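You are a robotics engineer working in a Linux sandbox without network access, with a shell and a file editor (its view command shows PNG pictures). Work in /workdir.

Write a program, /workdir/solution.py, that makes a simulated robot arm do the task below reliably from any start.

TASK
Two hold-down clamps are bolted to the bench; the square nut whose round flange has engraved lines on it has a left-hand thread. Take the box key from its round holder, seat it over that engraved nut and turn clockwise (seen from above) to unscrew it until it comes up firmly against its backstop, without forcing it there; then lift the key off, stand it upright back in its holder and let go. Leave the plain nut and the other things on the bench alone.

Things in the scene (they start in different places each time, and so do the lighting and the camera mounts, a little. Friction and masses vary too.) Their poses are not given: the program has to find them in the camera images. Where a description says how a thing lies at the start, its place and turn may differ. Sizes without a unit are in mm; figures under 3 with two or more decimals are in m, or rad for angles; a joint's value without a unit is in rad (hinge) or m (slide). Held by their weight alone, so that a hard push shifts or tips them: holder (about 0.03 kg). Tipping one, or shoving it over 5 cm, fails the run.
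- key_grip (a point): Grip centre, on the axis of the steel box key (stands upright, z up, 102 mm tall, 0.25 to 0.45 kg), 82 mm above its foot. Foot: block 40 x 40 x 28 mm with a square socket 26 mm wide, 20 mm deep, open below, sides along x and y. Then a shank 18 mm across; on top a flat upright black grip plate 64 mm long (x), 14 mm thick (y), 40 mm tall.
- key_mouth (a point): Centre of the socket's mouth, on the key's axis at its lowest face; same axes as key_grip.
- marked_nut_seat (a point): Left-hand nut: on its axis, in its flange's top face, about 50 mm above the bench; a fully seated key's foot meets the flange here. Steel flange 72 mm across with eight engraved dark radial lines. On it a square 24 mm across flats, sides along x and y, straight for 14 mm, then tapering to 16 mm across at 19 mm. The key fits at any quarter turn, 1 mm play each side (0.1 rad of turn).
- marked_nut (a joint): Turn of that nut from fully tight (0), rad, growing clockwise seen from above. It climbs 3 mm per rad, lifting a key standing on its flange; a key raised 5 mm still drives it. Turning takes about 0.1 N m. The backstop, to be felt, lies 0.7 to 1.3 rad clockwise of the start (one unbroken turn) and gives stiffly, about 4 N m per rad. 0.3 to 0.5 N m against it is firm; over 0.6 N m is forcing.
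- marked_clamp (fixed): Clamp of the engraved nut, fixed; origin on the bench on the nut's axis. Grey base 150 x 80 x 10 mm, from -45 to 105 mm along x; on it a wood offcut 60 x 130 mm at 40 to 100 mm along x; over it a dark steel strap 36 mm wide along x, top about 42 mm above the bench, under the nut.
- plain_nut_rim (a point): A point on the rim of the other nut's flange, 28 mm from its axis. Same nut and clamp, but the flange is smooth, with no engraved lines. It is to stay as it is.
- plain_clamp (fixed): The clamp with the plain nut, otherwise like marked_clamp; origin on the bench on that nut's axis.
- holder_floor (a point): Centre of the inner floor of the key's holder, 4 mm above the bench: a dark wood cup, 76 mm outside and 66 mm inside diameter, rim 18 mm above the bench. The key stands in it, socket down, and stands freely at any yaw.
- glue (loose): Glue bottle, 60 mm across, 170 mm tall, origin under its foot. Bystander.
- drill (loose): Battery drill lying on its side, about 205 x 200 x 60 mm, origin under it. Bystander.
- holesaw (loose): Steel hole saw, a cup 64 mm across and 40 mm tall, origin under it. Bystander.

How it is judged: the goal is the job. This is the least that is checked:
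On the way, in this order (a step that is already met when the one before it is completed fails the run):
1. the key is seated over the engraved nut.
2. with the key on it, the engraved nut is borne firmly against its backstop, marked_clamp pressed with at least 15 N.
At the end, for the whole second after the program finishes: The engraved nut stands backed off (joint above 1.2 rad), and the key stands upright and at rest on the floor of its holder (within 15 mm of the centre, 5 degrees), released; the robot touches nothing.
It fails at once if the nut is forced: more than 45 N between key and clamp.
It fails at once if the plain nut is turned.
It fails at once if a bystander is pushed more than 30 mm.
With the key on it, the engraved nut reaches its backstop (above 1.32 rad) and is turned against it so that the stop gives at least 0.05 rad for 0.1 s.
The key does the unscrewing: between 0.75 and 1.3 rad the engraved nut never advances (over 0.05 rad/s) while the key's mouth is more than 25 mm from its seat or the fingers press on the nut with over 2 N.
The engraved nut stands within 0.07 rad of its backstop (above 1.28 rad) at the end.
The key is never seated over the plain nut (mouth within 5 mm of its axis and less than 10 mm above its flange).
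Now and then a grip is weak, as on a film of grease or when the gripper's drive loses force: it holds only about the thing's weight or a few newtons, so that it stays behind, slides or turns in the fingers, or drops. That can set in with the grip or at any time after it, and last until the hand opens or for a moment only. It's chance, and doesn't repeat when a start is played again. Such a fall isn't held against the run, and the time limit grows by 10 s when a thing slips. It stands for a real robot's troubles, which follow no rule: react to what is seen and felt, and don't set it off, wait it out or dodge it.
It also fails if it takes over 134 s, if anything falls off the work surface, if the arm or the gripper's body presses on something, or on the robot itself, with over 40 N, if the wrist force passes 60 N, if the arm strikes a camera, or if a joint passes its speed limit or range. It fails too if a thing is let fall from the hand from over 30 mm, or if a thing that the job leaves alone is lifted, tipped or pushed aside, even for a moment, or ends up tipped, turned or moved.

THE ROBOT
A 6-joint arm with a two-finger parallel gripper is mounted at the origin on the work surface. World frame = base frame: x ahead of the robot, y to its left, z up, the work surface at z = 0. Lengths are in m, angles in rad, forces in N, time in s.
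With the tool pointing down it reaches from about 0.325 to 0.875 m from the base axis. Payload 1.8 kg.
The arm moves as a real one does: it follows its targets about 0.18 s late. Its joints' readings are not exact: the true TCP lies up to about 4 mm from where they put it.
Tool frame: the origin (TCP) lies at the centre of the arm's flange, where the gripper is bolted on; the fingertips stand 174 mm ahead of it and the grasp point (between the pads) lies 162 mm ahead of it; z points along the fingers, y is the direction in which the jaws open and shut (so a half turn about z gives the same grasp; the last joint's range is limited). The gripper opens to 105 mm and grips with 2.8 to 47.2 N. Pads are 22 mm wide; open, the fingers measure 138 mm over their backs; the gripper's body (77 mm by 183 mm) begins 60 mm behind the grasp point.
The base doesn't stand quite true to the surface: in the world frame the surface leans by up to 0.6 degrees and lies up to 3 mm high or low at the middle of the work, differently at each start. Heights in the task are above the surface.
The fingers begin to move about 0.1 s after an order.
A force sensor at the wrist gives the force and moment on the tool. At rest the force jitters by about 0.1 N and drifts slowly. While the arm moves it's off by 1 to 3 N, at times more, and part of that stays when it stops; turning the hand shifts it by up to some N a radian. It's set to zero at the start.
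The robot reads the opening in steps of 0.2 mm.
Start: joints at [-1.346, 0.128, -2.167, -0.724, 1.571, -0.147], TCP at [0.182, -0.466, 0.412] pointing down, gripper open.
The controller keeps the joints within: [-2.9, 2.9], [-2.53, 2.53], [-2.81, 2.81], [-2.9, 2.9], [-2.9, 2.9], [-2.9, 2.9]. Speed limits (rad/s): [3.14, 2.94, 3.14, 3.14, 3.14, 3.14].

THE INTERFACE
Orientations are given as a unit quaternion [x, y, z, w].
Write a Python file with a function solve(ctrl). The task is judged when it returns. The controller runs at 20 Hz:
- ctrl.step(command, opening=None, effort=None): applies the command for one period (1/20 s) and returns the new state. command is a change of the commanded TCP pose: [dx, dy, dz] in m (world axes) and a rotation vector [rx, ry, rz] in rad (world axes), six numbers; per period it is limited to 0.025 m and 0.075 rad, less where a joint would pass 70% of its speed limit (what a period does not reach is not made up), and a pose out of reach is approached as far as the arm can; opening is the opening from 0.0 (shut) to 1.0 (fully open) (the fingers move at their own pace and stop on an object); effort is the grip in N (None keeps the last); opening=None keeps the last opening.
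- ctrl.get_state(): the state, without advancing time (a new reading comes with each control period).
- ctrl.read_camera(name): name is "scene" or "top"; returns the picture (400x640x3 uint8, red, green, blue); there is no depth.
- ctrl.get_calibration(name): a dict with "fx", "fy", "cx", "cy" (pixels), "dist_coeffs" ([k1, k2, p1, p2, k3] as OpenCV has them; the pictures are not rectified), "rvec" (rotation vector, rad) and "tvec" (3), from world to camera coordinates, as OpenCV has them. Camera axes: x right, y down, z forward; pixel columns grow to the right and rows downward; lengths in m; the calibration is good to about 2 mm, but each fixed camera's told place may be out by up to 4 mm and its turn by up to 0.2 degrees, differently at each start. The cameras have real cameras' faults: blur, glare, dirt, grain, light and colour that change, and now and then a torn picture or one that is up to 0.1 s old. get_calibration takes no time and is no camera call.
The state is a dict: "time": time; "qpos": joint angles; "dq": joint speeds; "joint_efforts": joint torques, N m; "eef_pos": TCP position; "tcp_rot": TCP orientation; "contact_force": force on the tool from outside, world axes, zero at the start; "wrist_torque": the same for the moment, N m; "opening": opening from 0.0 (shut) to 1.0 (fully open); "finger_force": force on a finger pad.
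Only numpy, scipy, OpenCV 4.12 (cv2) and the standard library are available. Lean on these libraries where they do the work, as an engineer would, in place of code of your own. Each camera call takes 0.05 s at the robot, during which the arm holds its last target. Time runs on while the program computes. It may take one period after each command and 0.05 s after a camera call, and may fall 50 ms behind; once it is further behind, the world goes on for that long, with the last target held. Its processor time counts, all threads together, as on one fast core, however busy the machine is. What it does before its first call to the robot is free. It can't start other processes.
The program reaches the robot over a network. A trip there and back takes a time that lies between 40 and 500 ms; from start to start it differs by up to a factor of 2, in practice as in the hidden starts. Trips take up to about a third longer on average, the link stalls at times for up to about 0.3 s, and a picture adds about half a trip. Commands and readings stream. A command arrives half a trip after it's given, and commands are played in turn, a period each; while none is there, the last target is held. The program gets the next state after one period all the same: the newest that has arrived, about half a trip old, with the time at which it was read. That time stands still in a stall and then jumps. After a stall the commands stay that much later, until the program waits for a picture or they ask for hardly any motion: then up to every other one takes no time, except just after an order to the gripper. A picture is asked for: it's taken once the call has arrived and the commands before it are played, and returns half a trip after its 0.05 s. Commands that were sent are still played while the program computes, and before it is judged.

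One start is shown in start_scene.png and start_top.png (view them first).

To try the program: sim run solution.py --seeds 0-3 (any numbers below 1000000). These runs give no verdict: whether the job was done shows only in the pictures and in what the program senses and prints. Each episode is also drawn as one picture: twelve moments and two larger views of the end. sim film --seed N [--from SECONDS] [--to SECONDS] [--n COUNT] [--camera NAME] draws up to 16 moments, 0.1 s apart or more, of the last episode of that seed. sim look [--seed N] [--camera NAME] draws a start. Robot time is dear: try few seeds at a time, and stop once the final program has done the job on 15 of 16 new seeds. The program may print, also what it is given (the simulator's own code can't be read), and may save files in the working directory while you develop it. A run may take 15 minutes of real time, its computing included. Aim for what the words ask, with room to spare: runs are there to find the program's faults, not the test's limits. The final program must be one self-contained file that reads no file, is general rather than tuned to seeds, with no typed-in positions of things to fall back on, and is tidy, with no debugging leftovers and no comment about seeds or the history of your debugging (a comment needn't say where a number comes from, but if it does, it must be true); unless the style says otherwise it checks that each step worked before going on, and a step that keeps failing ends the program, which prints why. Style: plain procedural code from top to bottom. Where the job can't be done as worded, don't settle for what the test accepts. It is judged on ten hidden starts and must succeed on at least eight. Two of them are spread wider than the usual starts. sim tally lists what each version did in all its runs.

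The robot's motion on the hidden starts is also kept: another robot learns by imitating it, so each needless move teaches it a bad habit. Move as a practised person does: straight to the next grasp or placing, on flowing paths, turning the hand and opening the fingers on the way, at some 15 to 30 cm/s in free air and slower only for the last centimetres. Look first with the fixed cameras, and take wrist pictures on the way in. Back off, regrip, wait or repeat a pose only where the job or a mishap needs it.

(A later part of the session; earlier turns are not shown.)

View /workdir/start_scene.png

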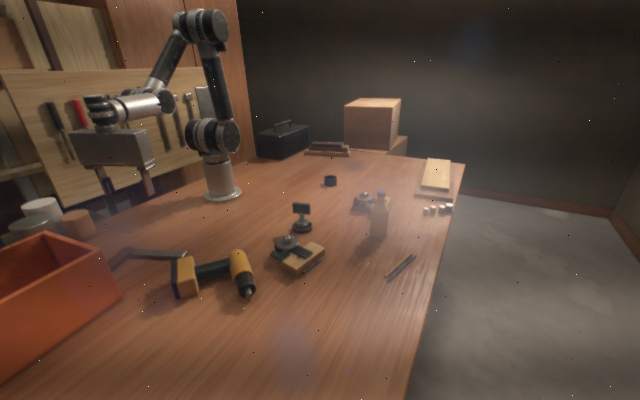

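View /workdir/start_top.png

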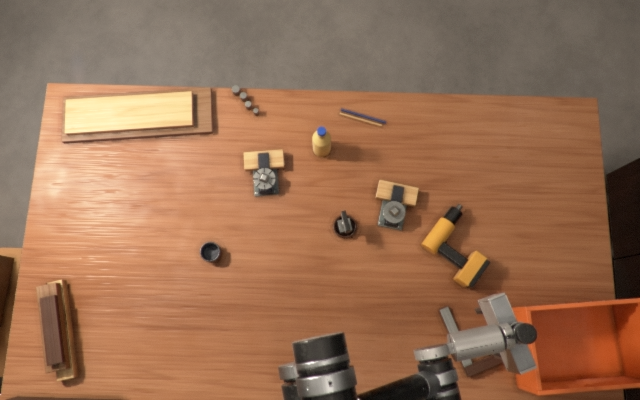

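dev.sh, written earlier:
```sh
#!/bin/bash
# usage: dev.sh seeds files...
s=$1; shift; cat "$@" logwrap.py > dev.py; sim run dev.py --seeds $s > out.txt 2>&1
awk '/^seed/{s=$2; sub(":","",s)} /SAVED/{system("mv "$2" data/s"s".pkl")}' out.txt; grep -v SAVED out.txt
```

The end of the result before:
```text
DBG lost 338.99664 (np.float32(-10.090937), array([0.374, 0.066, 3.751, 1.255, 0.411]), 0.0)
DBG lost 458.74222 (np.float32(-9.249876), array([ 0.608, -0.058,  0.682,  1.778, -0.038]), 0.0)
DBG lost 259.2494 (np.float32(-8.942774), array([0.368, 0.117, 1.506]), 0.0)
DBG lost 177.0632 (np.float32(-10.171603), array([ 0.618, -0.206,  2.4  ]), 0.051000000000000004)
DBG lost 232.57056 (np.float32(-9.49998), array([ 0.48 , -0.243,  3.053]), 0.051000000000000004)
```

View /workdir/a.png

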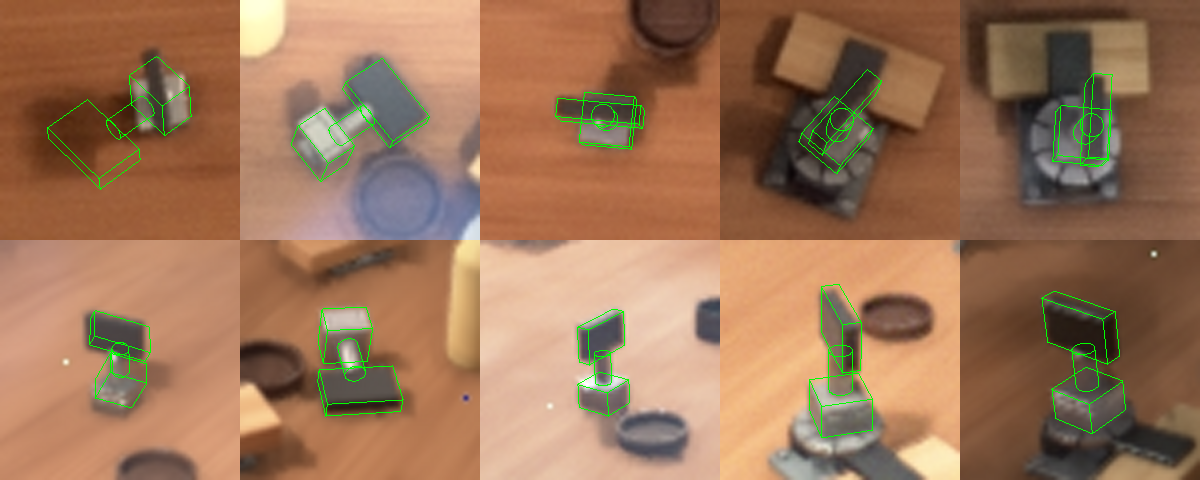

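```bash
cd /workdir; python3 - <<'E'
from ed import *
rep('''    for _, pose, base_z in [trial for trial in trials if trial[0] > 0.6 * score]:
''','''    for filled, pose, base_z in trials:
        if filled < (20 if len(pose) == 3 else 0.65 * score):       # a standing key has the smaller outline
            continue
''')
rep('''    over = np.r_[shank, 80 * MM, yaw, way * (tilt - SHANK_SLANT)]
''','''    over = np.r_[shank, 80 * MM, yaw, way * (tilt - SHANK_SLANT)]
    arm.width = 36 * MM
''')
rep('np.arange(PLATE, OPEN_WIDTH, 1.5 * MM)','np.arange(PLATE, 85 * MM, 3 * MM)')
rep('''    back = np.r_[arm.pose[:3] - tcp(arm.pose)[1].apply([0, 0, 25 * MM]), upright[3:]]
    move(arm, back, raised(back, 120 * MM), midway)''','''    move(arm, raised(arm.pose, 120 * MM), midway)''')
rep('''    for _ in range(3):
        arm.width = OPEN_WIDTH''','''    while True:
        arm.width = OPEN_WIDTH''')
rep('''        stand_up(arm, job, top)
    else:
        raise Failure("the fallen key could not be stood up")
''','''        if job.stand_ups == 2:
            raise Failure("the fallen key could not be stood up")
        job.stand_ups += 1
        stand_up(arm, job, top)
''')
rep('''            return SimpleNamespace(nut=nut, holder=holder, key=key, key_z=FLOOR_Z, bias=0.4 * disagreement,
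                                   clamps=clamps[:2], views=views, lost=False, seated=False, turned=0.0, firm=False)''','''            return SimpleNamespace(nut=nut, clamps=clamps[:2], holder=holder, key=key, key_z=FLOOR_Z,
                                   bias=0.4 * disagreement, views=views,
                                   seated=False, turned=0.0, firm=False, lost=False, stand_ups=0)''')
save()
E
export OPENBLAS_NUM_THREADS=1; python3 tp.py lost i12 i11 i10 i19 i20 d7 e10 e12 f10 f12 | grep lost &
cat > th.py <<'E'
import sys;a=sys.argv[1:];sys.argv=['','no'];exec(open('tp.py').read())
for sd in a:
    c=C(sd);o=io.StringIO()
    with contextlib.redirect_stdout(o):
        job=survey(c);h=job.holder;top,side=look_again(c,job,'top'),look_again(c,job,'scene');job.holder=fit([top], holder_model, best(match(top, holder_model, job.holder, 18))[1]);p,z=find_lost_key(top,side,job);f=find_key_in_holder(top,side,[p])
    print(sd,len(p),z,(p[:2]-job.key[:2])*1e3,(job.holder-h)*1e3,f and (f[0][:2]-job.key[:2])*1e3,f and np.sin(f[0][2]-job.key[2]).round(2))
E
python3 th.py 0 5 9 116 118 120 126 148 149 150 152 153; wait; ./dev.sh 21-23 full.py inject.py | grep -v -e engr -e DBG.pose -e drawn -e DBG.key
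```

```text
0 3 0.004 [-1.331 -0.382] [ 1.632 -2.237] [-1.513 -0.789] -0.01
5 3 0.004 [ 0.563 -0.33 ] [1.933 0.272] [-0.062  0.119] -0.02
9 3 0.004 [0.258 0.206] [ 0.154 -0.731] [-0.772  0.377] -0.0
116 3 0.0 [-3.227  6.973] [-0.951 -0.55 ] [-5.097  6.302] -0.34
118 3 0.0 [-1.671  4.62 ] [-0.127 -0.111] [-2.705  0.965] -0.01
120 3 0.004 [ 0.247 -0.03 ] [ 1.412 -0.568] [-0.416 -0.178] 0.02
126 3 0.004 [-0.333 -0.116] [ 0.267 -0.225] [-1.359 -0.177] 0.04
148 3 0.004 [1.095 0.033] [0.444 1.729] [2.593 0.83 ] 0.03
149 3 0.004 [ 0.341 -1.073] [3.712 0.497] [ 0.428 -0.828] 0.01
150 3 0.004 [0.133 1.172] [-0.685 -0.784] [-2.481  0.155] -0.01
152 3 0.004 [-1.971  2.257] [-0.092 -0.391] [-0.707 -0.498] 0.0
153 3 0.004 [0.757 0.32 ] [4.415 1.151] [0.947 0.329] 0.03
DBG lost 338.99664 (np.float32(-10.090937), array([0.374, 0.066, 3.751, 1.255, 0.411]), 0.0)
DBG lost 458.74222 (np.float32(-9.249876), array([ 0.608, -0.058,  0.682,  1.778, -0.038]), 0.0)
DBG lost 259.2494 (np.float32(-8.942774), array([0.368, 0.117, 1.506]), 0.0)
DBG lost 177.0632 (np.float32(-10.171603), array([ 0.618, -0.206,  2.4  ]), 0.051000000000000004)
DBG lost 232.57056 (np.float32(-9.344128), array([ 0.423, -0.178,  3.13 ]), 0.0)
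DBG lost 260.41174 (np.float32(-11.978525), array([ 0.463, -0.177,  4.114,  1.568,  0.39 ]), 0.0)
DBG lost 390.92392 (np.float32(-9.05453), array([0.587, 0.082, 1.868, 1.418, 1.559]), 0.0)
DBG lost 258.22748 (np.float32(-9.671644), array([ 0.54 , -0.146,  0.792,  1.134,  0.123]), 0.0)
DBG lost 367.3158 (np.float32(-9.5716505), array([0.584, 0.096, 1.955, 1.585, 0.928]), 0.0)
DBG lost 331.61926 (np.float32(-11.039967), array([ 0.591, -0.121,  0.719,  1.383,  1.564]), 0.0)
seed 21: ran (86.08 s, 30.43 s of it while the program computed)
  peaks (forces smoothed over 0.04 s; joint_speed as a share of its limit): {'wrist_N': 4.24, 'joint_speed': 0.41}
  printed:
    DBG shift -6.0
    DBG weight -2.9 off -1.2 [-8.637 -3.325] 0.8
    Taking the key again: the key is not between the fingers.
    DBG at 9.05
    DBG lost 177.54643 (np.float32(-9.680249), array([ 0.482, -0.076,  5.142,  1.504,  0.014]), 0.0)
    Taking the key again: something is in the way of the fingers.
    DBG at 38.2333
    DBG lost 175.67691 (np.float32(-9.502396), array([ 0.481, -0.076,  5.149,  1.51 , -0.023]), 0.0)
    Taking the key again: something is in the way of the fingers.
    DBG at 67.4083
    DBG lost 195.87506 (np.float32(-9.978497), array([ 0.479, -0.076,  5.157,  1.516, -0.033]), 0.0)
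    Stopped: the fallen key could not be stood up.
seed 22: ran (59.45 s, 13.49 s of it while the program computed)
  peaks (forces smoothed over 0.04 s; joint_speed as a share of its limit): {'wrist_N': 23.65, 'joint_speed': 0.59}
  printed:
    DBG weight -3.5 off 3.8 [2.736 1.041] 0.6000000000000001
    Taking the key again: the key is not between the fingers.
    DBG at 8.825
    DBG lost 371.76044 (np.float32(-10.356434), array([ 0.381, -0.133,  4.87 ,  1.807,  0.017]), 0.0)
    Taking the key again: something is in the way of the fingers.
    DBG at 28.375
    DBG lost 372.51404 (np.float32(-11.37748), array([ 0.383, -0.133,  4.835,  1.814,  0.022]), 0.0)
    Taking the key again: something is in the way of the fingers.
    DBG at 47.3333
    DBG lost 311.89603 (np.float32(-11.876337), array([ 0.408, -0.101,  3.162,  1.41 ,  1.585]), 0.0)
    Stopped: the fallen key could not be stood up.
seed 23: ran (84.76 s, 9.37 s of it while the program computed)
  peaks (forces smoothed over 0.04 s; joint_speed as a share of its limit): {'wrist_N': 17.66, 'joint_speed': 0.63}
  printed:
    DBG shift 0.2
    DBG weight -4.6 off -2.2 [-2.853  4.339] 0.8
    Taking the key again: the key is not between the fingers.
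    DBG at 8.5417
    DBG lost 360.47714 (np.float32(-10.018099), array([ 0.494,  0.102,  3.475,  1.792, -0.022]), 0.0)
    DBG stood [0.377 0.076 0.05  0.2   1.27 ] 45.4833
    DBG lost 259.74335 (np.float32(-9.166494), array([0.372, 0.071, 1.77 ]), 0.0)
    DBG again 58.4583 [0.372 0.071 1.77 ] [ 0.51  -0.021]
    DBG shift 4.7
    DBG weight -4.5 off -1.3 [1.552 6.376] 0.55
    DBG seat 71.0417 49.5 [-0.47  -1.184  3.89  -0.232 -0.058 -0.007] [-1.644 -2.571] [45.168 15.455]
    DBG firm 76.6 1.16 0.393 [-0.855  0.812]
    DBG stow 81.6583 6.0 [-0.85   0.365  3.237 -0.     0.126 -0.003] 0.65 [ 26.254 -27.807]
    DBG seen 104.146614
    Done: the nut is at its backstop and the key stands in its holder.
3 run
```

```bash
cd /workdir; python3 - <<'E'
import pickle
for s,i,n in((21,1,'j21'),(22,1,'j22'),(22,3,'k22')):
    d=pickle.load(open(f'data/s{s}.pkl','rb'))
    pickle.dump({'cal':d['cal'],**{c:[d[c][0],d[c][i]] for c in('top','scene')}},open(f'data/s{n}.pkl','wb'))
E
python3 q.py 21 36 39 10; python3 q.py 22 19 30 16; cp full.py bak.py; sed -i 's/^        fits.append((-sum(costs), pose, base_z))/&; print("TMP",filled,costs,pose,base_z,spot)/' full.py; OPENBLAS_NUM_THREADS=1 python3 tp.py lost i12 i20; cp bak.py full.py;  OPENBLAS_NUM_THREADS=1 python3 tp.py lost j21 j22 k22 >/dev/null
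```

View /workdir/a.png

```text
36.0 [-0.4   0.9  -2.48 -1.97  1.74 -0.81] [438. -96. 202.] [438. -95. 197.] [-0.6 -0.   0.1] 36 36 0
36.6 [-0.4   0.91 -2.48 -1.97  1.74 -0.81] [438. -96. 199.] [438. -95. 195.] [-0.3  0.1  0.3] 36 36 0
37.0 [-0.4   0.92 -2.48 -1.98  1.74 -0.81] [438. -96. 197.] [438. -95. 193.] [-0.2  0.2  0.3] 36 36 0
37.6 [-0.4   0.92 -2.47 -1.99  1.74 -0.81] [438. -96. 195.] [438. -95. 192.] [0.2 0.2 1.5] 36 36 1
38.0 [-0.4   0.93 -2.47 -1.99  1.74 -0.81] [438. -96. 194.] [438. -95. 191.] [1.  0.5 2.8] 36 36 1
38.5 [-0.4   0.93 -2.47 -1.99  1.74 -0.81] [438. -96. 192.] [438. -95. 209.] [1.5 0.5 2.8] 48 36 1
19.1 [-1.3   0.1  -2.27 -0.84  1.58 -0.22] [ 194. -431.  405.] [ 233. -317.  381.] [-0.1 -1.3  0.5] 36 36 0
19.9 [-1.1   0.08 -2.64 -1.37  1.69 -0.49] [ 239. -296.  380.] [ 283. -173.  333.] [ 0.2 -0.8  0.7] 36 36 0
20.6 [-0.79  0.47 -2.81 -2.06  1.9  -0.74] [ 300. -182.  340.] [ 300. -145.  240.] [ 1.  -0.1  0.3] 36 36 0
21.5 [-0.72  1.17 -2.75 -2.69  1.97 -0.8 ] [ 316. -157.  234.] [ 300. -145.  218.] [ 0.3 -0.4 -0.7] 36 36 0
22.2 [-0.72  1.21 -2.73 -2.73  1.97 -0.8 ] [ 317. -157.  226.] [ 300. -145.  217.] [ 0.3 -0.1  0.2] 36 36 0
23.1 [-0.72  1.23 -2.73 -2.74  1.97 -0.8 ] [ 317. -157.  223.] [ 300. -145.  212.] [ 0.4 -0.3  0.2] 36 36 0
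23.8 [-0.72  1.24 -2.72 -2.75  1.97 -0.8 ] [ 317. -157.  219.] [ 300. -145.  207.] [ 0.3 -0.   0.3] 36 36 0
24.7 [-0.72  1.26 -2.71 -2.76  1.97 -0.8 ] [ 317. -157.  214.] [ 300. -145.  202.] [ 0.3 -0.2  0.3] 36 36 0
25.5 [-0.72  1.28 -2.7  -2.77  1.97 -0.8 ] [ 317. -157.  209.] [ 300. -145.  197.] [ 0.2 -0.1  0.3] 36 36 0
26.2 [-0.72  1.3  -2.69 -2.78  1.97 -0.8 ] [ 317. -157.  205.] [ 300. -145.  193.] [ 0.5 -0.2  0.4] 36 36 0
27.0 [-0.72  1.32 -2.68 -2.79  1.97 -0.8 ] [ 317. -157.  200.] [ 300. -145.  188.] [ 0.3 -0.   0.2] 36 36 0
27.8 [-0.72  1.34 -2.67 -2.79  1.97 -0.8 ] [ 317. -157.  195.] [ 300. -145.  183.] [ 0.5 -0.1  0.3] 36 36 0
28.6 [-0.72  1.35 -2.67 -2.81  1.97 -0.8 ] [ 317. -157.  193.] [ 300. -145.  209.] [-3.2  1.1 18.7] 48 36 9
29.5 [-0.72  1.16 -2.75 -2.68  1.97 -0.8 ] [ 318. -157.  234.] [ 288. -165.  347.] [-0.1 -0.6 -1.1] 48 48 0
i12 engr 0.43 key 2.68 key -0.68 key 0.52 pose [ 0.504 -0.067 -0.075  0.002  0.002] [ 5.091 -6.521]  1.22
TMP 234.79991 [np.float32(6.7708626), np.float32(4.6694555)] [0.383 0.057 1.577] 0.0 [0.362 0.103]
TMP 229.94235 [np.float32(6.647171), np.float32(4.4150553)] [0.381 0.05  1.164] 0.0 [0.362 0.103]
TMP 227.90686 [np.float32(6.3336825), np.float32(4.5630007)] [0.389 0.042 1.633] 0.0 [0.362 0.103]
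TMP 225.38528 [np.float32(6.447697), np.float32(4.4244127)] [0.385 0.05  2.684] 0.0 [0.362 0.103]
TMP 320.7145 [np.float32(5.907087), np.float32(5.2115555)] [ 0.374  0.076  0.452  1.811 -0.207] 0.0 [0.362 0.103]
TMP 317.41513 [np.float32(5.877154), np.float32(5.260173)] [0.378 0.079 0.37  1.829 0.14 ] 0.0 [0.362 0.103]
TMP 308.905 [np.float32(6.079737), np.float32(5.321297)] [0.378 0.076 3.397 1.579 0.125] 0.0 [0.362 0.103]
TMP 280.7176 [np.float32(6.081482), np.float32(5.3484044)] [0.378 0.077 3.325 1.562 0.094] 0.0 [0.362 0.103]
TMP 338.99664 [np.float32(5.994487), np.float32(4.787425)] [0.375 0.07  3.567 1.267 0.199] 0.0 [0.362 0.103]
TMP 337.75705 [np.float32(5.9961066), np.float32(4.927962)] [0.376 0.073 3.499 1.254 0.054] 0.0 [0.362 0.103]
TMP 304.48886 [np.float32(6.07411), np.float32(4.016826)] [0.374 0.066 3.751 1.255 0.411] 0.0 [0.362 0.103]
TMP 283.43506 [np.float32(5.7715473), np.float32(5.292629)] [ 0.376  0.072  0.311  1.003 -0.391] 0.0 [0.362 0.103]
TMP 337.1595 [np.float32(5.9018893), np.float32(4.964456)] [0.379 0.07  3.541 1.34  0.575] 0.0 [0.362 0.103]
TMP 330.29614 [np.float32(5.932344), np.float32(4.789761)] [0.377 0.068 3.62  1.268 0.594] 0.0 [0.362 0.103]
TMP 298.95898 [np.float32(5.6199274), np.float32(5.344231)] [0.379 0.079 0.293 1.593 0.961] 0.0 [0.362 0.103]
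TMP 292.8028 [np.float32(5.754255), np.float32(5.0965395)] [0.374 0.078 0.471 1.625 0.838] 0.0 [0.362 0.103]
TMP 321.42825 [np.float32(5.911361), np.float32(4.942327)] [ 0.379  0.069  3.556  1.219 -0.797] 0.0 [0.362 0.103]
TMP 319.722 [np.float32(5.7914224), np.float32(5.187612)] [ 0.375  0.08   0.238  1.41  -0.917] 0.0 [0.362 0.103]
TMP 316.7157 [np.float32(5.884366), np.float32(5.052404)] [ 0.379  0.072  3.502  1.272 -0.715] 0.0 [0.362 0.103]
TMP 293.461 [np.float32(5.8419805), np.float32(5.2570853)] [ 0.375  0.08   0.109  1.27  -0.766] 0.0 [0.362 0.103]
TMP 274.1084 [np.float32(5.9480095), np.float32(5.114825)] [0.377 0.068 3.493 1.14  1.769] 0.0 [0.362 0.103]
TMP 263.18747 [np.float32(5.9457617), np.float32(5.1594667)] [0.377 0.069 3.53  1.231 1.821] 0.0 [0.362 0.103]
TMP 255.11499 [np.float32(5.9026213), np.float32(5.313817)] [0.375 0.08  0.247 1.44  1.213] 0.0 [0.362 0.103]
TMP 252.8316 [np.float32(6.1172905), np.float32(5.265395)] [0.375 0.081 0.197 1.397 1.284] 0.0 [0.362 0.103]
TMP 26.194052 [np.float32(6.9844217), np.float32(5.5739446)] [ 0.469 -0.058  0.604] 0.004 [0.362 0.103]
TMP 25.132578 [np.float32(6.9844217), np.float32(5.5537844)] [ 0.469 -0.057  0.54 ] 0.004 [0.362 0.103]
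TMP 23.407928 [np.float32(6.9844217), np.float32(5.6015325)] [ 0.479 -0.056  0.794] 0.004 [0.362 0.103]
TMP 22.396446 [np.float32(6.9844217), np.float32(5.4997187)] [ 0.462 -0.049  1.487] 0.004 [0.362 0.103]
DBG lost 338.99664 (np.float32(-10.090937), array([0.374, 0.066, 3.751, 1.255, 0.411]), 0.0)
6.068344287
i20 engr 0.39 key 2.20 key -0.93 key 0.25 pose [ 0.518 -0.072  0.483  0.004  0.005] [0.703 4.656]  1.05
TMP 89.26673 [np.float32(4.666242), np.float32(4.678279)] [ 0.423 -0.178 -0.014] 0.0 [ 0.465 -0.223]
TMP 77.40709 [np.float32(4.667583), np.float32(4.6810966)] [ 0.423 -0.178 -0.014] 0.0 [ 0.465 -0.223]
TMP 77.24413 [np.float32(4.665481), np.float32(4.6786466)] [ 0.423 -0.178  3.13 ] 0.0 [ 0.465 -0.223]
TMP 60.665855 [np.float32(4.6675296), np.float32(4.6852527)] [ 0.423 -0.178  0.01 ] 0.0 [ 0.465 -0.223]
TMP 232.57056 [np.float32(4.621761), np.float32(4.886197)] [ 0.479 -0.242 -0.082] 0.051000000000000004 [ 0.465 -0.223]
TMP 222.53867 [np.float32(4.652124), np.float32(4.847856)] [ 0.48  -0.243  3.053] 0.051000000000000004 [ 0.465 -0.223]
TMP 211.27173 [np.float32(4.609558), np.float32(4.9077287)] [ 0.479 -0.242 -0.067] 0.051000000000000004 [ 0.465 -0.223]
TMP 189.709 [np.float32(4.5718017), np.float32(4.992589)] [ 0.479 -0.241  0.017] 0.051000000000000004 [ 0.465 -0.223]
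TMP 162.16685 [np.float32(4.7786913), np.float32(5.288182)] [ 0.492 -0.256 -0.02 ] 0.07 [ 0.465 -0.223]
TMP 158.85516 [np.float32(4.5869255), np.float32(5.734729)] [ 0.475 -0.238  3.055] 0.07 [ 0.465 -0.223]
TMP 155.31058 [np.float32(4.6702495), np.float32(5.4068875)] [ 0.491 -0.255  0.268] 0.07 [ 0.465 -0.223]
TMP 151.71526 [np.float32(4.6633816), np.float32(5.4682827)] [ 0.49  -0.252  0.346] 0.07 [ 0.465 -0.223]
DBG lost 232.57056 (np.float32(-9.344128), array([ 0.423, -0.178,  3.13 ]), 0.0)
3.5075320969999986
```

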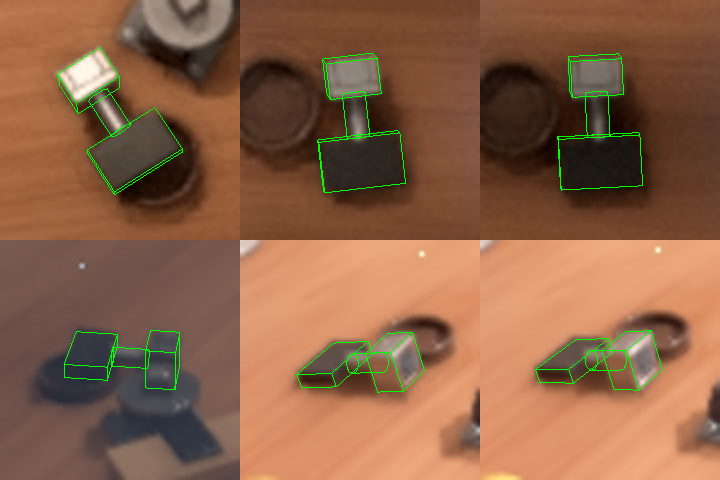

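```bash
cd /workdir; python3 - <<'E'
from ed import *
rep('''    for filled, pose, base_z in trials:
        if filled < (20 if len(pose) == 3 else 0.65 * score):       # a standing key has the smaller outline
            continue
''','''    for _, pose, base_z in [trial for trial in trials if trial[0] > 0.6 * score]:
''')
rep('(spot, lie, 0.0, 45 * MM)','(spot, lie, 0.0, 70 * MM)')
rep('''    to_plate, tilt = job.key[2] - np.pi / 2, job.key[3]
    shank = job.key[:2] + job.bias + 1.5 * MM * heading(to_plate)
''','''    shank, to_plate, tilt = job.key[:2] + job.bias, job.key[2] - np.pi / 2, job.key[3]
''')
rep('shank_z + 7 * MM','shank_z + 10 * MM')
rep('KEY_SHANK + 8 * MM','KEY_SHANK + 10 * MM')
rep('''    hold(arm, 1.0)
    free =''','''    hold(arm, 1.3)
    if norm((arm.log[-1].pose - arm.pose)[:2]) > 6 * MM:
        raise Failure("the arm cannot reach the place")
    free =''')
rep('FULL_WIDTH = 105','INNER_REACH = 0.35          # of the arm, low over the bench\nFULL_WIDTH = 105')
between('    times = np.max([lengths','def hold(','''    wrist_turns = np.abs(np.diff([pose[3] - azimuth(pose) for pose in [start, *targets]]))
    times = np.max([lengths / speed, 2.6 * np.sqrt(lengths), 0.15 + 1.35 * angles, 1.05 * wrist_turns], axis=0)
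    begins = np.r_[0, np.cumsum(times[:-1] - 0.6 * np.minimum(times[:-1], times[1:]))]
    for clock in np.arange(PERIOD, begins[-1] + times[-1] + PERIOD, PERIOD):
        u = np.clip((clock - begins) / times, 0, 1)
        pose = start + (u ** 3 * (10 - 15 * u + 6 * u ** 2)) @ legs
        pose[:2] *= max(1.0, INNER_REACH / norm(pose[:2]))
        if until(step(arm, pose)):
            break


''')
rep('''            print("No backstop was felt.")
            break
''','''            break
''')
rep('''    print("DBG firm"''','''    print(f"Turned {job.turned:.2f} rad, ending at {load[5]:.2f} N m.")
    print("DBG firm"''')
rep('''    if arm.weak:
        raise Slip("the grip went weak at the backstop")''','''    if arm.weak:
        raise Slip("the grip went weak at the backstop")''')
rep('''def do_job(arm):
''','''def do_job(arm):
    """Go through the steps, and after a slip take the key again and go on from where things stand."""
''')
save()
E
grep -v DBG full.py > solution.py; OPENBLAS_NUM_THREADS=1 python3 tp.py lost i12 i20 e10 f12 d7 | grep lost; awk 'length>120' solution.py; wc -l solution.py; sed -n '/- finding things/,$p' solution.py
```

```text
DBG lost 338.5051 (np.float32(-8.982529), array([0.387, 0.042, 0.077]), 0.0)
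DBG lost 232.57056 (np.float32(-9.49998), array([ 0.48 , -0.243,  3.053]), 0.051000000000000004)
DBG lost 391.20715 (np.float32(-9.056175), array([0.587, 0.082, 1.867, 1.42 , 1.559]), 0.0)
DBG lost 331.5669 (np.float32(-11.065718), array([ 0.591, -0.12 ,  0.718,  1.387,  1.565]), 0.0)
DBG lost 260.18274 (np.float32(-11.961399), array([ 0.461, -0.175,  4.083,  1.557,  0.524]), 0.0)
807 solution.py
# ---------------------------------------------------------------- finding things

def engraving(top, pose):
    """Strength of an eightfold pattern on a flange, and the direction of one dark line."""
    radius, angle = np.reshape(np.meshgrid(np.arange(22, 32, 1.5) * MM, np.arange(96) * np.pi / 48), (2, -1))
    ring = np.c_[(radius * heading(angle)).T + pose[:2], np.full(angle.size, FLANGE_Z)]
    grey = sample(top["image"], project(top, ring)).mean(1)
    wave = -np.mean(grey * np.exp(8j * angle))
    return abs(wave) / (grey.std() + 0.03 * grey.mean()), np.angle(wave) / 8


def find_nut(top, clamps):
    """Pose of the engraved nut's square, or None."""
    for rough in clamps:
        clamp = fit([top], clamp_model, rough)
        strength, line = engraving(top, clamp)
        if strength > 0.24:
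            corners = window(top, placed(SQUARE, clamp), 2)
            squares = [np.r_[clamp[:2], line + way * np.pi / 8] for way in (1, -1)]    # flats face between lines
            return min(squares, key=lambda pose: cost(top, placed(CLAMP, clamp) + placed(SQUARE, pose), corners)[0])
    return None


def rate_as_key(cams, place):
    """How much better the key in its holder explains a place than the hole saw; its pose in each picture."""
    trials = [np.r_[place[:2], yaw] for yaw in np.arange(12) * np.pi / 12]
    gains, poses = 0.0, []
    for cam in cams:
        corners = window(cam, placed(cylinder(BLACK, 38, 0, 106), place), 2)
        costs, shifts = zip(*[cost(cam, key_in_holder_model(trial), corners, 4) for trial in trials])
        gains += cost(cam, placed(SAW, place), corners, 4)[0] - np.array(costs)
        poses.append([shifted(cam, trial, shift) for trial, shift in zip(trials, shifts)])
    return gains.max(), np.array(poses)[:, gains.argmax()]


def find_key_in_holder(top, side, places):
    """The key's pose, the holder's place and how far off the side camera sees them, or None."""
    gain, poses = best([(0.0, None)] + [rate_as_key([top, side], place) for place in places])
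    if gain < 0.6:
        return None
    pose = fit([top], key_in_holder_model, np.r_[poses[0], 0, 0])
    key, offset = pose[:3], limited(pose[3:], 4.5 * MM)
    from_side = fit([side], lambda trial: key_in_holder_model(np.r_[trial, offset]), poses[1])
    return key, key[:2] + offset, limited((from_side - key)[:2], 20 * MM)


def bare_bench(cam, key):
    """Features of the picture with the key and its holder painted out."""
    mask = np.zeros(cam["image"].shape[:2], np.uint8)
    corners = window(cam, key_in_holder_model(key), 2)
    crop(mask, *corners)[:] = outline(cam, key_in_holder_model(key), corners) > 0.01
    return features(cv2.inpaint(np.uint8(cam["image"]), cv2.dilate(mask, np.ones((5, 5))), 3, cv2.INPAINT_TELEA))


def survey(ctrl):
    """What is known about the job. Places are as the top camera sees them; the arm adds job.bias."""
    for count in (1, 3, 5):
        top, side = look(ctrl, "top", count), look(ctrl, "scene", count)
        clamps = search(top, clamp_model, np.arange(32) * np.pi / 16, 3)
        nut = find_nut(top, clamps)
        places = search(top, key_in_holder_model, np.arange(8) * np.pi / 8, 2 + count, taken=clamps[:2])
        found = find_key_in_holder(top, side, places)
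        if nut is not None and found is not None:
            key, holder, disagreement = found
            side["tvec"] = side["tvec"] + side["R"][:, :2] @ disagreement
            views = {name: {"tvec": cam["tvec"], "bare": bare_bench(cam, key)}
                     for name, cam in (("top", top), ("scene", side))}
            return SimpleNamespace(nut=nut, clamps=clamps[:2], holder=holder, key=key, key_z=FLOOR_Z,
                                   bias=0.4 * disagreement, views=views,
                                   seated=False, turned=0.0, firm=False, lost=False, stand_ups=0)
    raise Failure("the engraved nut or the key cannot be found in the pictures")


def look_again(ctrl, job, name):
    """A new picture, tied to the first one, in which the shadow beside a fallen key counts for little."""
    cam = look(ctrl, name) | job.views[name]
    log = np.log(cam["image"] + 5)
    cam["tones"] = 4 * (log - 0.85 * log.mean(2, keepdims=True))
    return cam


def mark_change(cam, holder):
    """Score each pixel: positive where it differs from the bare bench, negative where not, zero on the holder."""
    difference = cv2.GaussianBlur(cam["features"] - cam["bare"], (3, 3), 0.6)
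    lighting = cv2.medianBlur(np.uint8(np.clip(difference[..., [0, 1, 1]] * 100 + 128, 0, 255)), 61) / 100 - 1.28
    cam["change"] = np.float32(np.clip(norm(difference - lighting[..., :2], axis=2) / 0.5, 0, 1) - 0.4)
    corners = window(cam, holder_model(holder), 2)
    crop(cam["change"], *corners)[outline(cam, holder_model(holder), corners) > 0.01] = 0
    return cam


def best_outline(cams, pose, base_z, reach):
    """(score, pose) of the place within reach at which the key's outline is best filled with change."""
    offsets = np.mgrid[-30:31, -30:31].reshape(2, -1).T * reach / 30
    faces, scores = key_model(pose, base_z), 0.0
    for cam in cams:
        low, high = window(cam, faces, 1)
        start, end = window(cam, faces, 25)
        filled = cv2.matchTemplate(crop(cam["change"], start, end), outline(cam, faces, (low, high)), cv2.TM_CCORR)
        shifts = project(cam, np.c_[pose[:2] + offsets, np.zeros(len(offsets))]) - project(cam, np.r_[pose[:2], 0])
        scores += sample(filled, low - start + shifts)
    return scores.max(), np.r_[pose[:2] + offsets[scores.argmax()], pose[2:]]


def most_changed_place(cams, middle):
    spots = middle + np.mgrid[-0.25:0.25:0.005, -0.35:0.35:0.005].reshape(2, -1).T
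    spots = np.c_[spots, np.full(len(spots), 20 * MM)][norm(spots, axis=1) > 0.3]
    changed = [sample(cv2.blur(np.maximum(cam["change"], 0), (21, 21)), project(cam, spots)) for cam in cams]
    return spots[np.prod(changed, axis=0).argmax(), :2]


def find_lost_key(top, side, job):
    """The key's pose after a fall, with tilt and roll if it lies, and the height that its foot is on."""
    cams = [mark_change(cam, job.holder) for cam in (top, side)]
    spot = most_changed_place(cams, (job.holder + job.nut[:2]) / 2)
    cases = [(spot, lie, 0.0, 70 * MM) for lie in [(), *FALLEN]] + [
        (job.holder, (), FLOOR_Z, 20 * MM), (job.nut[:2], (), FLANGE_Z, 2 * MM), (job.nut[:2], (), NUT_TOP_Z, 12 * MM)]
    trials = []
    for place, lie, base_z, reach in cases:
        turns = [(*best_outline(cams, np.r_[place, yaw, lie], base_z, reach), base_z)
                 for yaw in np.arange(24 if lie else 12) * np.pi / 12]
        trials += sorted(turns, key=lambda item: -item[0])[:4]
    score, pose, base_z = best(trials)
    if score < 20:
        raise Failure("the key cannot be found again")

    # The best outlines are fitted in front of their neighbours, and the one that explains most is taken.
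    windows = [window(cam, key_model(pose, base_z), 7) for cam in cams]
    around = [face for clamp in job.clamps if norm(clamp[:2] - pose[:2]) < 0.15
              for face in clamp_model(fit([top], clamp_model, clamp))]
    around += holder_model(job.holder) if norm(job.holder - pose[:2]) < 0.12 else []
    fits = []
    for _, pose, base_z in [trial for trial in trials if trial[0] > 0.6 * score]:
        pose = fit(cams, lambda trial: around + key_model(trial, base_z), pose, windows, last_steps=0.06)
        costs = [cost(cam, around + key_model(pose, base_z), corners)[0] for cam, corners in zip(cams, windows)]
        fits.append((-sum(costs), pose, base_z))
    return best(fits)[1:]


def clear_place(top, hand_side):
    """Where to stand the key near the base, with the barest bench on the hand's side of it (0 is outward)."""
    warmth = top["bare"][..., 0]
    clutter = cv2.morphologyEx(cv2.blur(warmth, (5, 5)), cv2.MORPH_BLACKHAT, np.ones((45, 45))) ** 2
    along, across = np.mgrid[-70:230:5, -110:111:5].reshape(2, -1, 1) * MM

    def crowding(place):
        yaw = azimuth(place) + hand_side
        area = place + along * heading(yaw) + across * heading(yaw + np.pi / 2)
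        return sample(clutter, project(top, np.c_[area, np.zeros(len(area))])) @ np.exp(-along[:, 0] / 0.1)

    return min((0.385 * heading(angle) for angle in np.arange(-0.6, 0.61, 0.05)), key=crowding)


# ---------------------------------------------------------------- motion
# The hand's pose is (x, y, z) of the grasp point, its yaw, and its pitch about the jaw axis.

def raised(pose, height):
    return pose + [0, 0, height, 0, 0]


def at_height(pose, foot_z):
    return np.r_[pose[:2], foot_z + KEY_GRIP, pose[3:]]


def hand_pose(arm, place, foot_z, yaw):
    """Pose of the hand that puts the held key's foot at a place."""
    return np.r_[place[:2] - arm.key_offset * heading(yaw), foot_z + KEY_GRIP, yaw, 0]


def key_axis(arm, pose):
    return pose[:2] + arm.key_offset * heading(pose[3])


def tcp(pose):
    rotation = Rotation.from_euler("ZYX", [pose[3], pose[4], np.pi])
    return pose[:3] - rotation.apply([0, 0, HAND_LENGTH]), rotation


def measured(state):
    rotation = Rotation.from_quat(state["tcp_rot"])
    return np.r_[state["eef_pos"] + rotation.apply([0, 0, HAND_LENGTH]), rotation.as_euler("ZYX")[:2]]


def wrench(readings):
    return np.mean([reading.wrench for reading in readings], axis=0)


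def step(arm, pose):
    """Command a pose for one period, log the reading and watch the grip."""
    (p0, r0), (p1, r1) = tcp(arm.pose), tcp(pose)
    state = arm.ctrl.step(np.r_[p1 - p0, (r1 * r0.inv()).as_rotvec()],
                          opening=arm.width / FULL_WIDTH, effort=GRIP_FORCE)
    reading = SimpleNamespace(time=state["time"], commanded=pose, pose=measured(state),
                              width=state["opening"] * FULL_WIDTH, pinch=state["finger_force"],
                              wrench=np.r_[state["contact_force"], state["wrist_torque"]])
    arm.pose = pose
    arm.log.append(reading)
    arm.weak |= reading.pinch < 0.88 * GRIP_FORCE
    if arm.width == 0 and reading.width < PLATE - 4 * MM:
        raise Slip("the key is not between the fingers")
    return reading


def move(arm, *targets, speed=0.23, until=lambda reading: False):
    """Pass through the targets on minimum-jerk legs that overlap, so that the corners are rounded."""
    start = arm.pose
    legs = np.diff([start, *targets], axis=0)
    angles = norm(legs[:, 3:], axis=1)
    tilted = max(abs(pose[4]) for pose in [start, *targets]) > 0.1
    lengths = norm(legs[:, :3], axis=1) + tilted * HAND_LENGTH * angles
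    wrist_turns = np.abs(np.diff([pose[3] - azimuth(pose) for pose in [start, *targets]]))
    times = np.max([lengths / speed, 2.6 * np.sqrt(lengths), 0.15 + 1.35 * angles, 1.05 * wrist_turns], axis=0)
    begins = np.r_[0, np.cumsum(times[:-1] - 0.6 * np.minimum(times[:-1], times[1:]))]
    for clock in np.arange(PERIOD, begins[-1] + times[-1] + PERIOD, PERIOD):
        u = np.clip((clock - begins) / times, 0, 1)
        pose = start + (u ** 3 * (10 - 15 * u + 6 * u ** 2)) @ legs
        pose[:2] *= max(1.0, INNER_REACH / norm(pose[:2]))
        if until(step(arm, pose)):
            break


def hold(arm, seconds, until=lambda reading: False):
    """Keep the pose for a time, or until a reading meets the condition; tell whether one did."""
    return any(until(step(arm, arm.pose)) for _ in range(round(seconds / PERIOD)))


def feedback_delay(arm):
    """How long the readings lagged the commands over the last move."""
    commanded = np.array([reading.commanded[:3] for reading in arm.log[-55:]])
    reached = np.array([reading.pose[:3] for reading in arm.log[-25:]])
    return PERIOD * min(range(7, 30), key=lambda n: np.abs(commanded[-25 - n:-n] - reached).sum())


def carry(arm, target, *first):
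    """Take the key to the target over an arch that clears the nuts."""
    move(arm, *first, at_height(arm.pose, CARRY_Z), at_height(target, CARRY_Z), target)
    arm.delay = feedback_delay(arm)


def eased_axis(arm, load):
    """The key's commanded axis, moved a little towards where nothing pushes its foot sideways."""
    axis = key_axis(arm, arm.pose)
    push = np.array([-load[4], load[3]]) / (HAND_LENGTH + KEY_GRIP)     # less noisy than the force
    if norm(push) < 1.0 + 0.5 * max(load[2], 0):                        # may be mere friction
        return axis
    centre = key_axis(arm, arm.log[-1].pose) + push / SIDE_STIFFNESS + limited(push, MM)
    return axis + limited(0.25 * (centre - axis), 0.6 * MM)


def bearing_point(arm, load):
    """Where, from the key's axis, its foot is being pushed up."""
    moment = np.array([-load[4], load[3]]) - (HAND_LENGTH + KEY_GRIP) * load[:2]
    return moment / max(load[2], 1.0) - arm.key_offset * heading(arm.pose[3])


def lower(arm, edge_z, floor_z):
    """Lower the key past an edge until it bears on something. Return its foot's height and the load."""
    blocked = 0.0
    while arm.pose[2] - KEY_GRIP > floor_z - 25 * MM:
        commanded, reached = arm.pose[2] - KEY_GRIP, arm.log[-1].pose[2] - KEY_GRIP
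        load = wrench(arm.log[-2:]) - arm.free
        if reached > edge_z and norm(load[:3]) < 3:
            arm.free = arm.free + 0.15 * load
        limit = 2.5 + 0.4 * norm(load[:2]) if reached < floor_z + 8 * MM else 12
        if load[2] > limit or blocked > 1.5:
            return reached, load
        # Readings are late: the speed and the lead over them bound how hard the key can land.
        travel = np.interp(commanded - floor_z, [-MM, 2 * MM], [2.4 * MM, 5.2 * MM]) * PERIOD / arm.delay
        travel = np.clip(commanded - min(reached, edge_z) + 7 * MM, 0, travel)
        blocked = blocked + PERIOD if travel < 0.05 * MM else 0.0
        arrived = norm((arm.log[-1].pose - arm.pose)[:3]) < 12 * MM
        axis = eased_axis(arm, load) if arrived else key_axis(arm, arm.pose)
        step(arm, hand_pose(arm, axis, commanded - travel, arm.pose[3]))
    raise Slip("the key does not bear on anything")


def feel_down(arm, z):
    """Lower the tilted hand slowly until it reaches a height or meets something. Return its height then."""
    hold(arm, 1.3)
    if norm((arm.log[-1].pose - arm.pose)[:2]) > 6 * MM:
        raise Failure("the arm cannot reach the place")
    free = wrench(arm.log[-4:])
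    while arm.pose[2] > z and wrench(arm.log[-2:])[2] - free[2] < 2.5:
        speed = np.interp(arm.pose[2] - z, [10 * MM, 24 * MM], [2.2 * MM, 6 * MM])
        step(arm, raised(arm.pose, -speed * PERIOD))
    if arm.pose[2] > z:
        move(arm, np.r_[arm.pose[:2], arm.log[-1].pose[2] + MM, arm.pose[3:]])
    return arm.pose[2]


# ---------------------------------------------------------------- the job

def close_fingers(arm, thickness):
    """Close gently on the key; return the readings taken meanwhile."""
    start = len(arm.log)
    for width in np.arange(arm.width - 6 * MM, thickness - 3 * MM, -1.3 * MM):
        arm.width = width
        step(arm, arm.pose)
    arm.width = 0
    if not hold(arm, 1.5, lambda now: now.pinch > 0.93 * GRIP_FORCE and now.width < thickness + 2 * MM):
        raise Slip("the fingers have no firm hold on the key")
    arm.weak = False
    return arm.log[start:]


def grasp(arm, job):
    """Take the standing key by its plate. The pad that touches first shows the cameras' error across it."""
    yaw = job.key[2] if job.seated else nearest(job.key[2], azimuth(job.key), np.pi)
    arm.width, arm.key_offset = OPEN_WIDTH, 0.0
    target = hand_pose(arm, job.key[:2] + job.bias, job.key_z, yaw)
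    if norm((target - arm.pose)[:2]) > 5 * MM:
        move(arm, raised(target, 60 * MM), target)
    else:
        move(arm, target)
    readings = close_fingers(arm, PLATE)
    first = next(i for i in range(18, len(readings)) if readings[i].pinch > 0.1)
    arm.empty = wrench(readings[first - 9:first - 1])
    arm.free = arm.empty - [0, 0, KEY_WEIGHT, 0, 0, 0]
    nudges = [reading for reading in readings[first:] if reading.pinch < 3]
    if nudges and not job.seated:
        way = np.sign((wrench(nudges) - arm.empty)[3:5] @ heading(yaw))
        job.bias = job.bias + way * (readings[first].width - PLATE) / 2 * heading(yaw + np.pi / 2)
    job.key = np.r_[target[:2] - job.bias, yaw]


def weigh(arm, job, still):
    """The moment of the key's weight, felt while it hung still, shows the cameras' error along the plate."""
    weight, yaw = wrench(still) - arm.empty, still[0].pose[3]
    if -weight[2] > 1.5:
        arm.free = wrench(still)
        offset = weight[3:5] @ heading(yaw + np.pi / 2) / -weight[2]
        arm.key_offset = np.clip(0.85 * offset, -10 * MM, 10 * MM)
        job.bias = job.bias + arm.key_offset * heading(yaw)


def lift_to_nut(arm, job):
    """Lift the key, feel its weight and carry it over the nut, square with it."""
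    clear = raised(arm.pose, 24 * MM)
    move(arm, clear, speed=0.04, until=lambda _: arm.weak)
    start = len(arm.log)
    hold(arm, 0.4)
    if arm.weak:
        hold(arm, 0.6)      # until the readings have caught up with the lift
        lower(arm, CARRY_Z, job.key_z)
        raise Slip("the grip went weak on lifting")
    yaw = nearest(job.nut[2], max(clear[3], azimuth(job.nut) - 0.45), np.pi / 2)    # the wrist needs room to turn
    try:
        carry(arm, hand_pose(arm, job.nut[:2] + job.bias, NUT_TOP_Z + 7 * MM, yaw))
    finally:
        weigh(arm, job, sorted(arm.log[start:], key=lambda reading: norm((reading.pose - clear)[:3]))[:8])


def seat(arm, job):
    """Lower the key onto the flange, edging towards the square if it lands on top of that."""
    place, yaw = job.nut[:2] + job.bias, arm.pose[3]
    move(arm, hand_pose(arm, place, NUT_TOP_Z + 3 * MM, yaw))
    for _ in range(4):
        foot_z, load = lower(arm, NUT_TOP_Z, FLANGE_Z)
        job.seated = foot_z < FLANGE_Z + 8 * MM
        if job.seated:
            job.key, job.key_z = np.r_[key_axis(arm, arm.pose) - job.bias, yaw], foot_z
        if arm.weak:
            raise Slip("the grip went weak over the nut")
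        if job.seated:
            return
        place = key_axis(arm, arm.pose) + limited(bearing_point(arm, load), 4 * MM)
        move(arm, at_height(arm.pose, foot_z + 5 * MM), hand_pose(arm, place, foot_z + 5 * MM, yaw))
        hold(arm, 1.5, lambda now: now.pose[2] - KEY_GRIP > foot_z + 2 * MM)
    print("The key will not go over the nut: putting it back to start afresh.")


def unscrew(arm, job):
    """Turn clockwise, briskly while the backstop cannot be near and then by feel, up to a firm torque."""
    foot_z = job.key_z + 4.5 * MM       # room for the nut to climb
    move(arm, at_height(arm.pose, foot_z))
    rate, firm_since, deadline = 0.0, None, arm.log[-1].time + 30
    while not job.firm:
        reading = arm.log[-1]
        load = wrench(arm.log[-2:]) - arm.free
        if arm.weak:
            raise Slip("the grip went weak while turning")
        if job.turned > LONGEST_TURN or reading.time > deadline:
            break
        # Readings are late: never command more turn beyond them than the backstop could take.
        torque = reading.wrench[5] - arm.free[5]
        lead = nearest(reading.pose[3] - arm.pose[3], 0, 2 * np.pi)
        room = (FIRM - max(torque, 0.06)) / STOP_STIFFNESS + 0.01 - lead
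        creep = np.clip(room / PERIOD, 0, 0.085 / arm.delay)
        brisk = min(0.7, np.sqrt(3.0 * max(FREE_TURN - job.turned, 0)))
        rate = min(max(creep, brisk), rate + 1.5 * PERIOD)
        axis, yaw = eased_axis(arm, load), arm.pose[3] - rate * PERIOD
        job.turned += rate * PERIOD
        job.key, job.key_z = np.r_[axis - job.bias, yaw + 0.1], job.key_z + CLIMB * rate * PERIOD
        foot_z += rate * PERIOD * (2 * CLIMB if load[2] > 8 else CLIMB / 3)
        step(arm, hand_pose(arm, axis, foot_z, yaw))
        firm_since = (firm_since or reading.time) if torque > FIRM - 0.04 else None
        job.firm = firm_since is not None and reading.time - firm_since > 0.1
    print(f"Turned {job.turned:.2f} rad, ending at {load[5]:.2f} N m.")
    move(arm, hand_pose(arm, key_axis(arm, arm.pose), foot_z, arm.pose[3] + 0.15))     # into the socket's play
    if arm.weak:
        raise Slip("the grip went weak at the backstop")


def stow(arm, job):
    """Lift the key clear, stand it in the holder and let go. Tell whether it is felt and seen to stand there."""
    place = job.holder + job.bias
    yaw = np.clip(arm.pose[3], azimuth(place) - 0.7, azimuth(place) + 0.7)      # the hand's body lies crosswise
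    carry(arm, hand_pose(arm, place, RIM_Z + 3 * MM, yaw), raised(arm.pose, 12 * MM))
    for tries_left in (2, 1, 0):
        foot_z, load = lower(arm, RIM_Z, FLOOR_Z)
        on_floor = foot_z < FLOOR_Z + 8 * MM
        if on_floor or arm.weak or not tries_left:
            break
        place = place - limited(bearing_point(arm, load), 4 * MM)       # away from the rim
        move(arm, at_height(arm.pose, foot_z + 5 * MM), hand_pose(arm, place, foot_z + 5 * MM, yaw))
        hold(arm, 1.5, lambda now: now.pose[2] - KEY_GRIP > foot_z + 2 * MM)
    arm.width = OPEN_WIDTH
    move(arm, at_height(arm.pose, foot_z))
    move(arm, raised(arm.pose, 70 * MM))
    if not hold(arm, 1.5, lambda now: now.width > 2 * PLATE):
        raise Failure("the fingers do not open")
    side = mark_change(look_again(arm.ctrl, job, "scene"), job.holder)
    seen = best_outline([side], np.r_[job.holder, yaw], FLOOR_Z, 6 * MM)[0]
    return on_floor and seen > 0


def stand_up(arm, job, top):
    """Take the fallen key by its shank, swing it upright and stand it on a clear part of the bench."""
    shank, to_plate, tilt = job.key[:2] + job.bias, job.key[2] - np.pi / 2, job.key[3]
    shank_z = max(shank_height(job.key), 18 * MM)       # the fingertips stay above the bench
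    yaw, way, last_turn = nearest(to_plate + np.pi, azimuth(shank), 2 * np.pi), -1, 0.0
    if abs(yaw - azimuth(shank)) > 2.5:       # beyond the wrist's range: take it the other way round
        yaw, way, last_turn = nearest(to_plate, azimuth(shank), 2 * np.pi), 1, -1.95
    over = np.r_[shank, 80 * MM, yaw, way * (tilt - SHANK_SLANT)]
    arm.width = 36 * MM
    move(arm, raised(over, 100 * MM), over)
    if feel_down(arm, shank_z) > shank_z + 10 * MM:
        raise Slip("something is in the way of the fingers")
    close_fingers(arm, 20 * MM)
    hold(arm, 0.4)
    if arm.weak:
        raise Slip("the grip on the shank is weak")

    place = clear_place(top, last_turn + np.pi * (way > 0))
    upright = np.r_[place, KEY_SHANK + 10 * MM, azimuth(place) + last_turn, -way * SHANK_SLANT]
    midway = np.r_[0.42 * heading(azimuth(place)), 0.19, upright[3], 0]
    move(arm, raised(over, 80 * MM), midway, raised(upright, 90 * MM), upright)
    feel_down(arm, KEY_SHANK - 8 * MM)
    move(arm, raised(arm.pose, 2 * MM))
    for width in np.arange(PLATE, 85 * MM, 3 * MM):
        arm.width = width
        step(arm, arm.pose)
    move(arm, raised(arm.pose, 120 * MM), midway)


def find_again(arm, job, home):
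    """Clear the cameras' view and find the key, standing it up if it lies. Tell whether it is in its holder."""
    while True:
        arm.width = OPEN_WIDTH
        move(arm, np.r_[arm.pose[:2], max(arm.pose[2], 0.2), arm.pose[3:]], home)
        top, side = look_again(arm.ctrl, job, "top"), look_again(arm.ctrl, job, "scene")
        job.holder = fit([top], holder_model, best(match(top, holder_model, job.holder, 18))[1])
        job.key, job.key_z = find_lost_key(top, side, job)
        hold(arm, 0.5)
        arm.pose = arm.log[-1].pose         # in case a command fell short at the edge of the arm's reach
        if len(job.key) == 3:
            break
        if job.stand_ups == 2:
            raise Failure("the fallen key could not be stood up")
        job.stand_ups += 1
        stand_up(arm, job, top)
    job.lost, job.seated = False, job.key_z == FLANGE_Z
    job.key[2] = nearest(job.key[2], azimuth(job.key) + 0.5, np.pi)     # the wrist needs room to turn
    found = find_key_in_holder(top, side, [job.key]) if norm(job.key[:2] - job.holder) < 30 * MM else None
    if found is not None:
        job.key, job.holder, job.key_z = found[0], found[1], FLOOR_Z
    return found is not None


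def let_go(arm, job, since):
    """Open the hand after a slip, and judge whether the key can still be where it last stood."""
    arm.width = OPEN_WIDTH
    held = [now.pose for now in arm.log[since:] if now.pinch > 1 and abs(now.width - PLATE) < 2 * MM]
    job.lost |= not (held and norm(key_axis(arm, held[-1]) - job.key[:2] - job.bias) < 7 * MM
                     and held[-1][2] - KEY_GRIP < job.key_z + 40 * MM)
    hold(arm, 1.5, lambda now: now.width > 2 * PLATE)


def do_job(arm):
    """Go through the steps, and after a slip take the key again and go on from where things stand."""
    home = arm.pose
    job = survey(arm.ctrl)
    for _ in range(6):
        since = len(arm.log)
        try:
            if job.lost and find_again(arm, job, home) and job.firm:
                return
            grasp(arm, job)
            if not job.seated and not job.firm:
                lift_to_nut(arm, job)
                seat(arm, job)
            if job.seated and not job.firm:
                unscrew(arm, job)
            if stow(arm, job) and job.firm:
                return
            if job.seated and not job.firm:
                raise Failure("the nut did not come up against its backstop")
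            job.lost = True
        except Slip as reason:
            print(f"Taking the key again: {reason}.")
            let_go(arm, job, since)
    raise Failure("the key was taken six times without finishing the job")


def solve(ctrl):
    cv2.setNumThreads(1)
    # empty and free are the wrist's readings with an empty hand and with the key hanging in it.
    arm = SimpleNamespace(ctrl=ctrl, pose=measured(ctrl.get_state()), width=FULL_WIDTH, log=[], delay=0.8,
                          key_offset=0.0, weak=False, empty=None, free=None)
    try:
        do_job(arm)
        print("Done: the nut is at its backstop and the key stands in its holder.")
    except Failure as reason:
        print(f"Stopped: {reason}.")
```

```bash
cd /workdir; python3 - <<'E'
from ed import *
rep('''            job.key, job.key_z = np.r_[key_axis(arm, arm.pose) - job.bias, yaw], foot_z
''','''            job.key = np.r_[key_axis(arm, arm.pose) - job.bias, yaw]
            job.key_z = FLANGE_Z if arm.weak else foot_z        # a weakly held key may have slid
''')
rep('''    first = next(i for i in range(18, len(readings)) if readings[i].pinch > 0.1)
''','''    first = next(i for i in range(18, len(readings)) if readings[i].pinch > 0.1)    # earlier ones show the approach
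''')
rep('''    """What is known about the job. Places are as the top camera sees them; the arm adds job.bias."""
''','''    """What is known about the job. Places are as the top camera sees them; the arm adds job.bias.

    job.key and job.key_z tell where the key last stood, and job.lost that it may no longer be there.
    """
''')
save()
E
grep -v DBG full.py > solution.py; awk 'length>120' solution.py
cat > th.py <<'E'
import sys;a=sys.argv[1:];sys.argv=['','no'];exec(open('tp.py').read())
for sd in a:
    c=C(sd)
    with contextlib.redirect_stdout(io.StringIO()): job=survey(c)
    print(sd,round(best_outline([mark_change(look_again(c,job,'scene'),job.holder)],np.r_[job.holder,job.key[2]],FLOOR_Z,6*MM)[0]),end='; ')
E
OPENBLAS_NUM_THREADS=1 python3 th.py $(seq 0 23) $(seq 115 127) $(seq 145 158); echo; sim run solution.py --seeds 1000-1007
```

```text
0 55; 1 79; 2 105; 3 89; 4 108; 5 105; 6 63; 7 132; 8 75; 9 80; 10 61; 11 136; 12 115; 13 119; 14 89; 15 93; 16 83; 17 89; 18 104; 19 94; 20 119; 21 85; 22 103; 23 113; 115 130; 116 100; 117 107; 118 88; 119 70; 120 112; 121 94; 122 80; 123 86; 124 83; 125 91; 126 59; 127 98; 145 112; 146 95; 147 57; 148 115; 149 120; 150 92; 151 124; 152 112; 153 73; 154 102; 155 125; 156 91; 157 106; 158 92; 
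seed 1000: ran (27.52 s, 0.72 s of it while the program computed)
  peaks (forces smoothed over 0.04 s; joint_speed as a share of its limit): {'wrist_N': 20.9, 'joint_speed': 0.36}
  printed:
    Turned 1.18 rad, ending at 0.37 N m.
    Done: the nut is at its backstop and the key stands in its holder.
seed 1001: ran (28.41 s, 0.78 s of it while the program computed)
  peaks (forces smoothed over 0.04 s; joint_speed as a share of its limit): {'wrist_N': 18.03, 'joint_speed': 0.32}
  printed:
    Turned 1.05 rad, ending at 0.37 N m.
    Done: the nut is at its backstop and the key stands in its holder.
seed 1002: ran (26.47 s, 0.89 s of it while the program computed)
  peaks (forces smoothed over 0.04 s; joint_speed as a share of its limit): {'wrist_N': 19.53, 'joint_speed': 0.34}
  printed:
    Turned 1.09 rad, ending at 0.37 N m.
    Done: the nut is at its backstop and the key stands in its holder.
seed 1003: ran (41.43 s, 0.89 s of it while the program computed)
  peaks (forces smoothed over 0.04 s; joint_speed as a share of its limit): {'wrist_N': 22.94, 'joint_speed': 0.46}
  printed:
    Taking the key again: the grip went weak on lifting.
    Taking the key again: the grip went weak on lifting.
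    Turned 1.25 rad, ending at 0.37 N m.
    Done: the nut is at its backstop and the key stands in its holder.
seed 1004: ran (25.16 s, 0.92 s of it while the program computed)
  peaks (forces smoothed over 0.04 s; joint_speed as a share of its limit): {'wrist_N': 25.09, 'joint_speed': 0.26}
  printed:
    Turned 1.11 rad, ending at 0.36 N m.
    Done: the nut is at its backstop and the key stands in its holder.
seed 1005: ran (31.16 s, 1.27 s of it while the program computed)
  peaks (forces smoothed over 0.04 s; joint_speed as a share of its limit): {'wrist_N': 16.47, 'joint_speed': 0.41}
  printed:
    Turned 1.44 rad, ending at 0.37 N m.
    Done: the nut is at its backstop and the key stands in its holder.
seed 1006: ran (28.85 s, 0.91 s of it while the program computed)
  peaks (forces smoothed over 0.04 s; joint_speed as a share of its limit): {'wrist_N': 22.24, 'joint_speed': 0.33}
  printed:
    Turned 1.06 rad, ending at 0.38 N m.
    Done: the nut is at its backstop and the key stands in its holder.
seed 1007: ran (49.24 s, 12.06 s of it while the program computed)
  peaks (forces smoothed over 0.04 s; joint_speed as a share of its limit): {'wrist_N': 12.71, 'joint_speed': 0.29}
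  printed:
    Taking the key again: the key is not between the fingers.
    Taking the key again: something is in the way of the fingers.
    Taking the key again: something is in the way of the fingers.
    Stopped: the fallen key could not be stood up.
seed 1000 drawn, picture: /workdir/pics/film_77_1000.png
seed 1001 drawn, picture: /workdir/pics/film_77_1001.png
seed 1002 drawn, picture: /workdir/pics/film_77_1002.png
seed 1003 drawn, picture: /workdir/pics/film_77_1003.png
seed 1004 drawn, picture: /workdir/pics/film_77_1004.png
seed 1005 drawn, picture: /workdir/pics/film_77_1005.png
seed 1006 drawn, picture: /workdir/pics/film_77_1006.png
seed 1007 drawn, picture: /workdir/pics/film_77_1007.png
8 run
```

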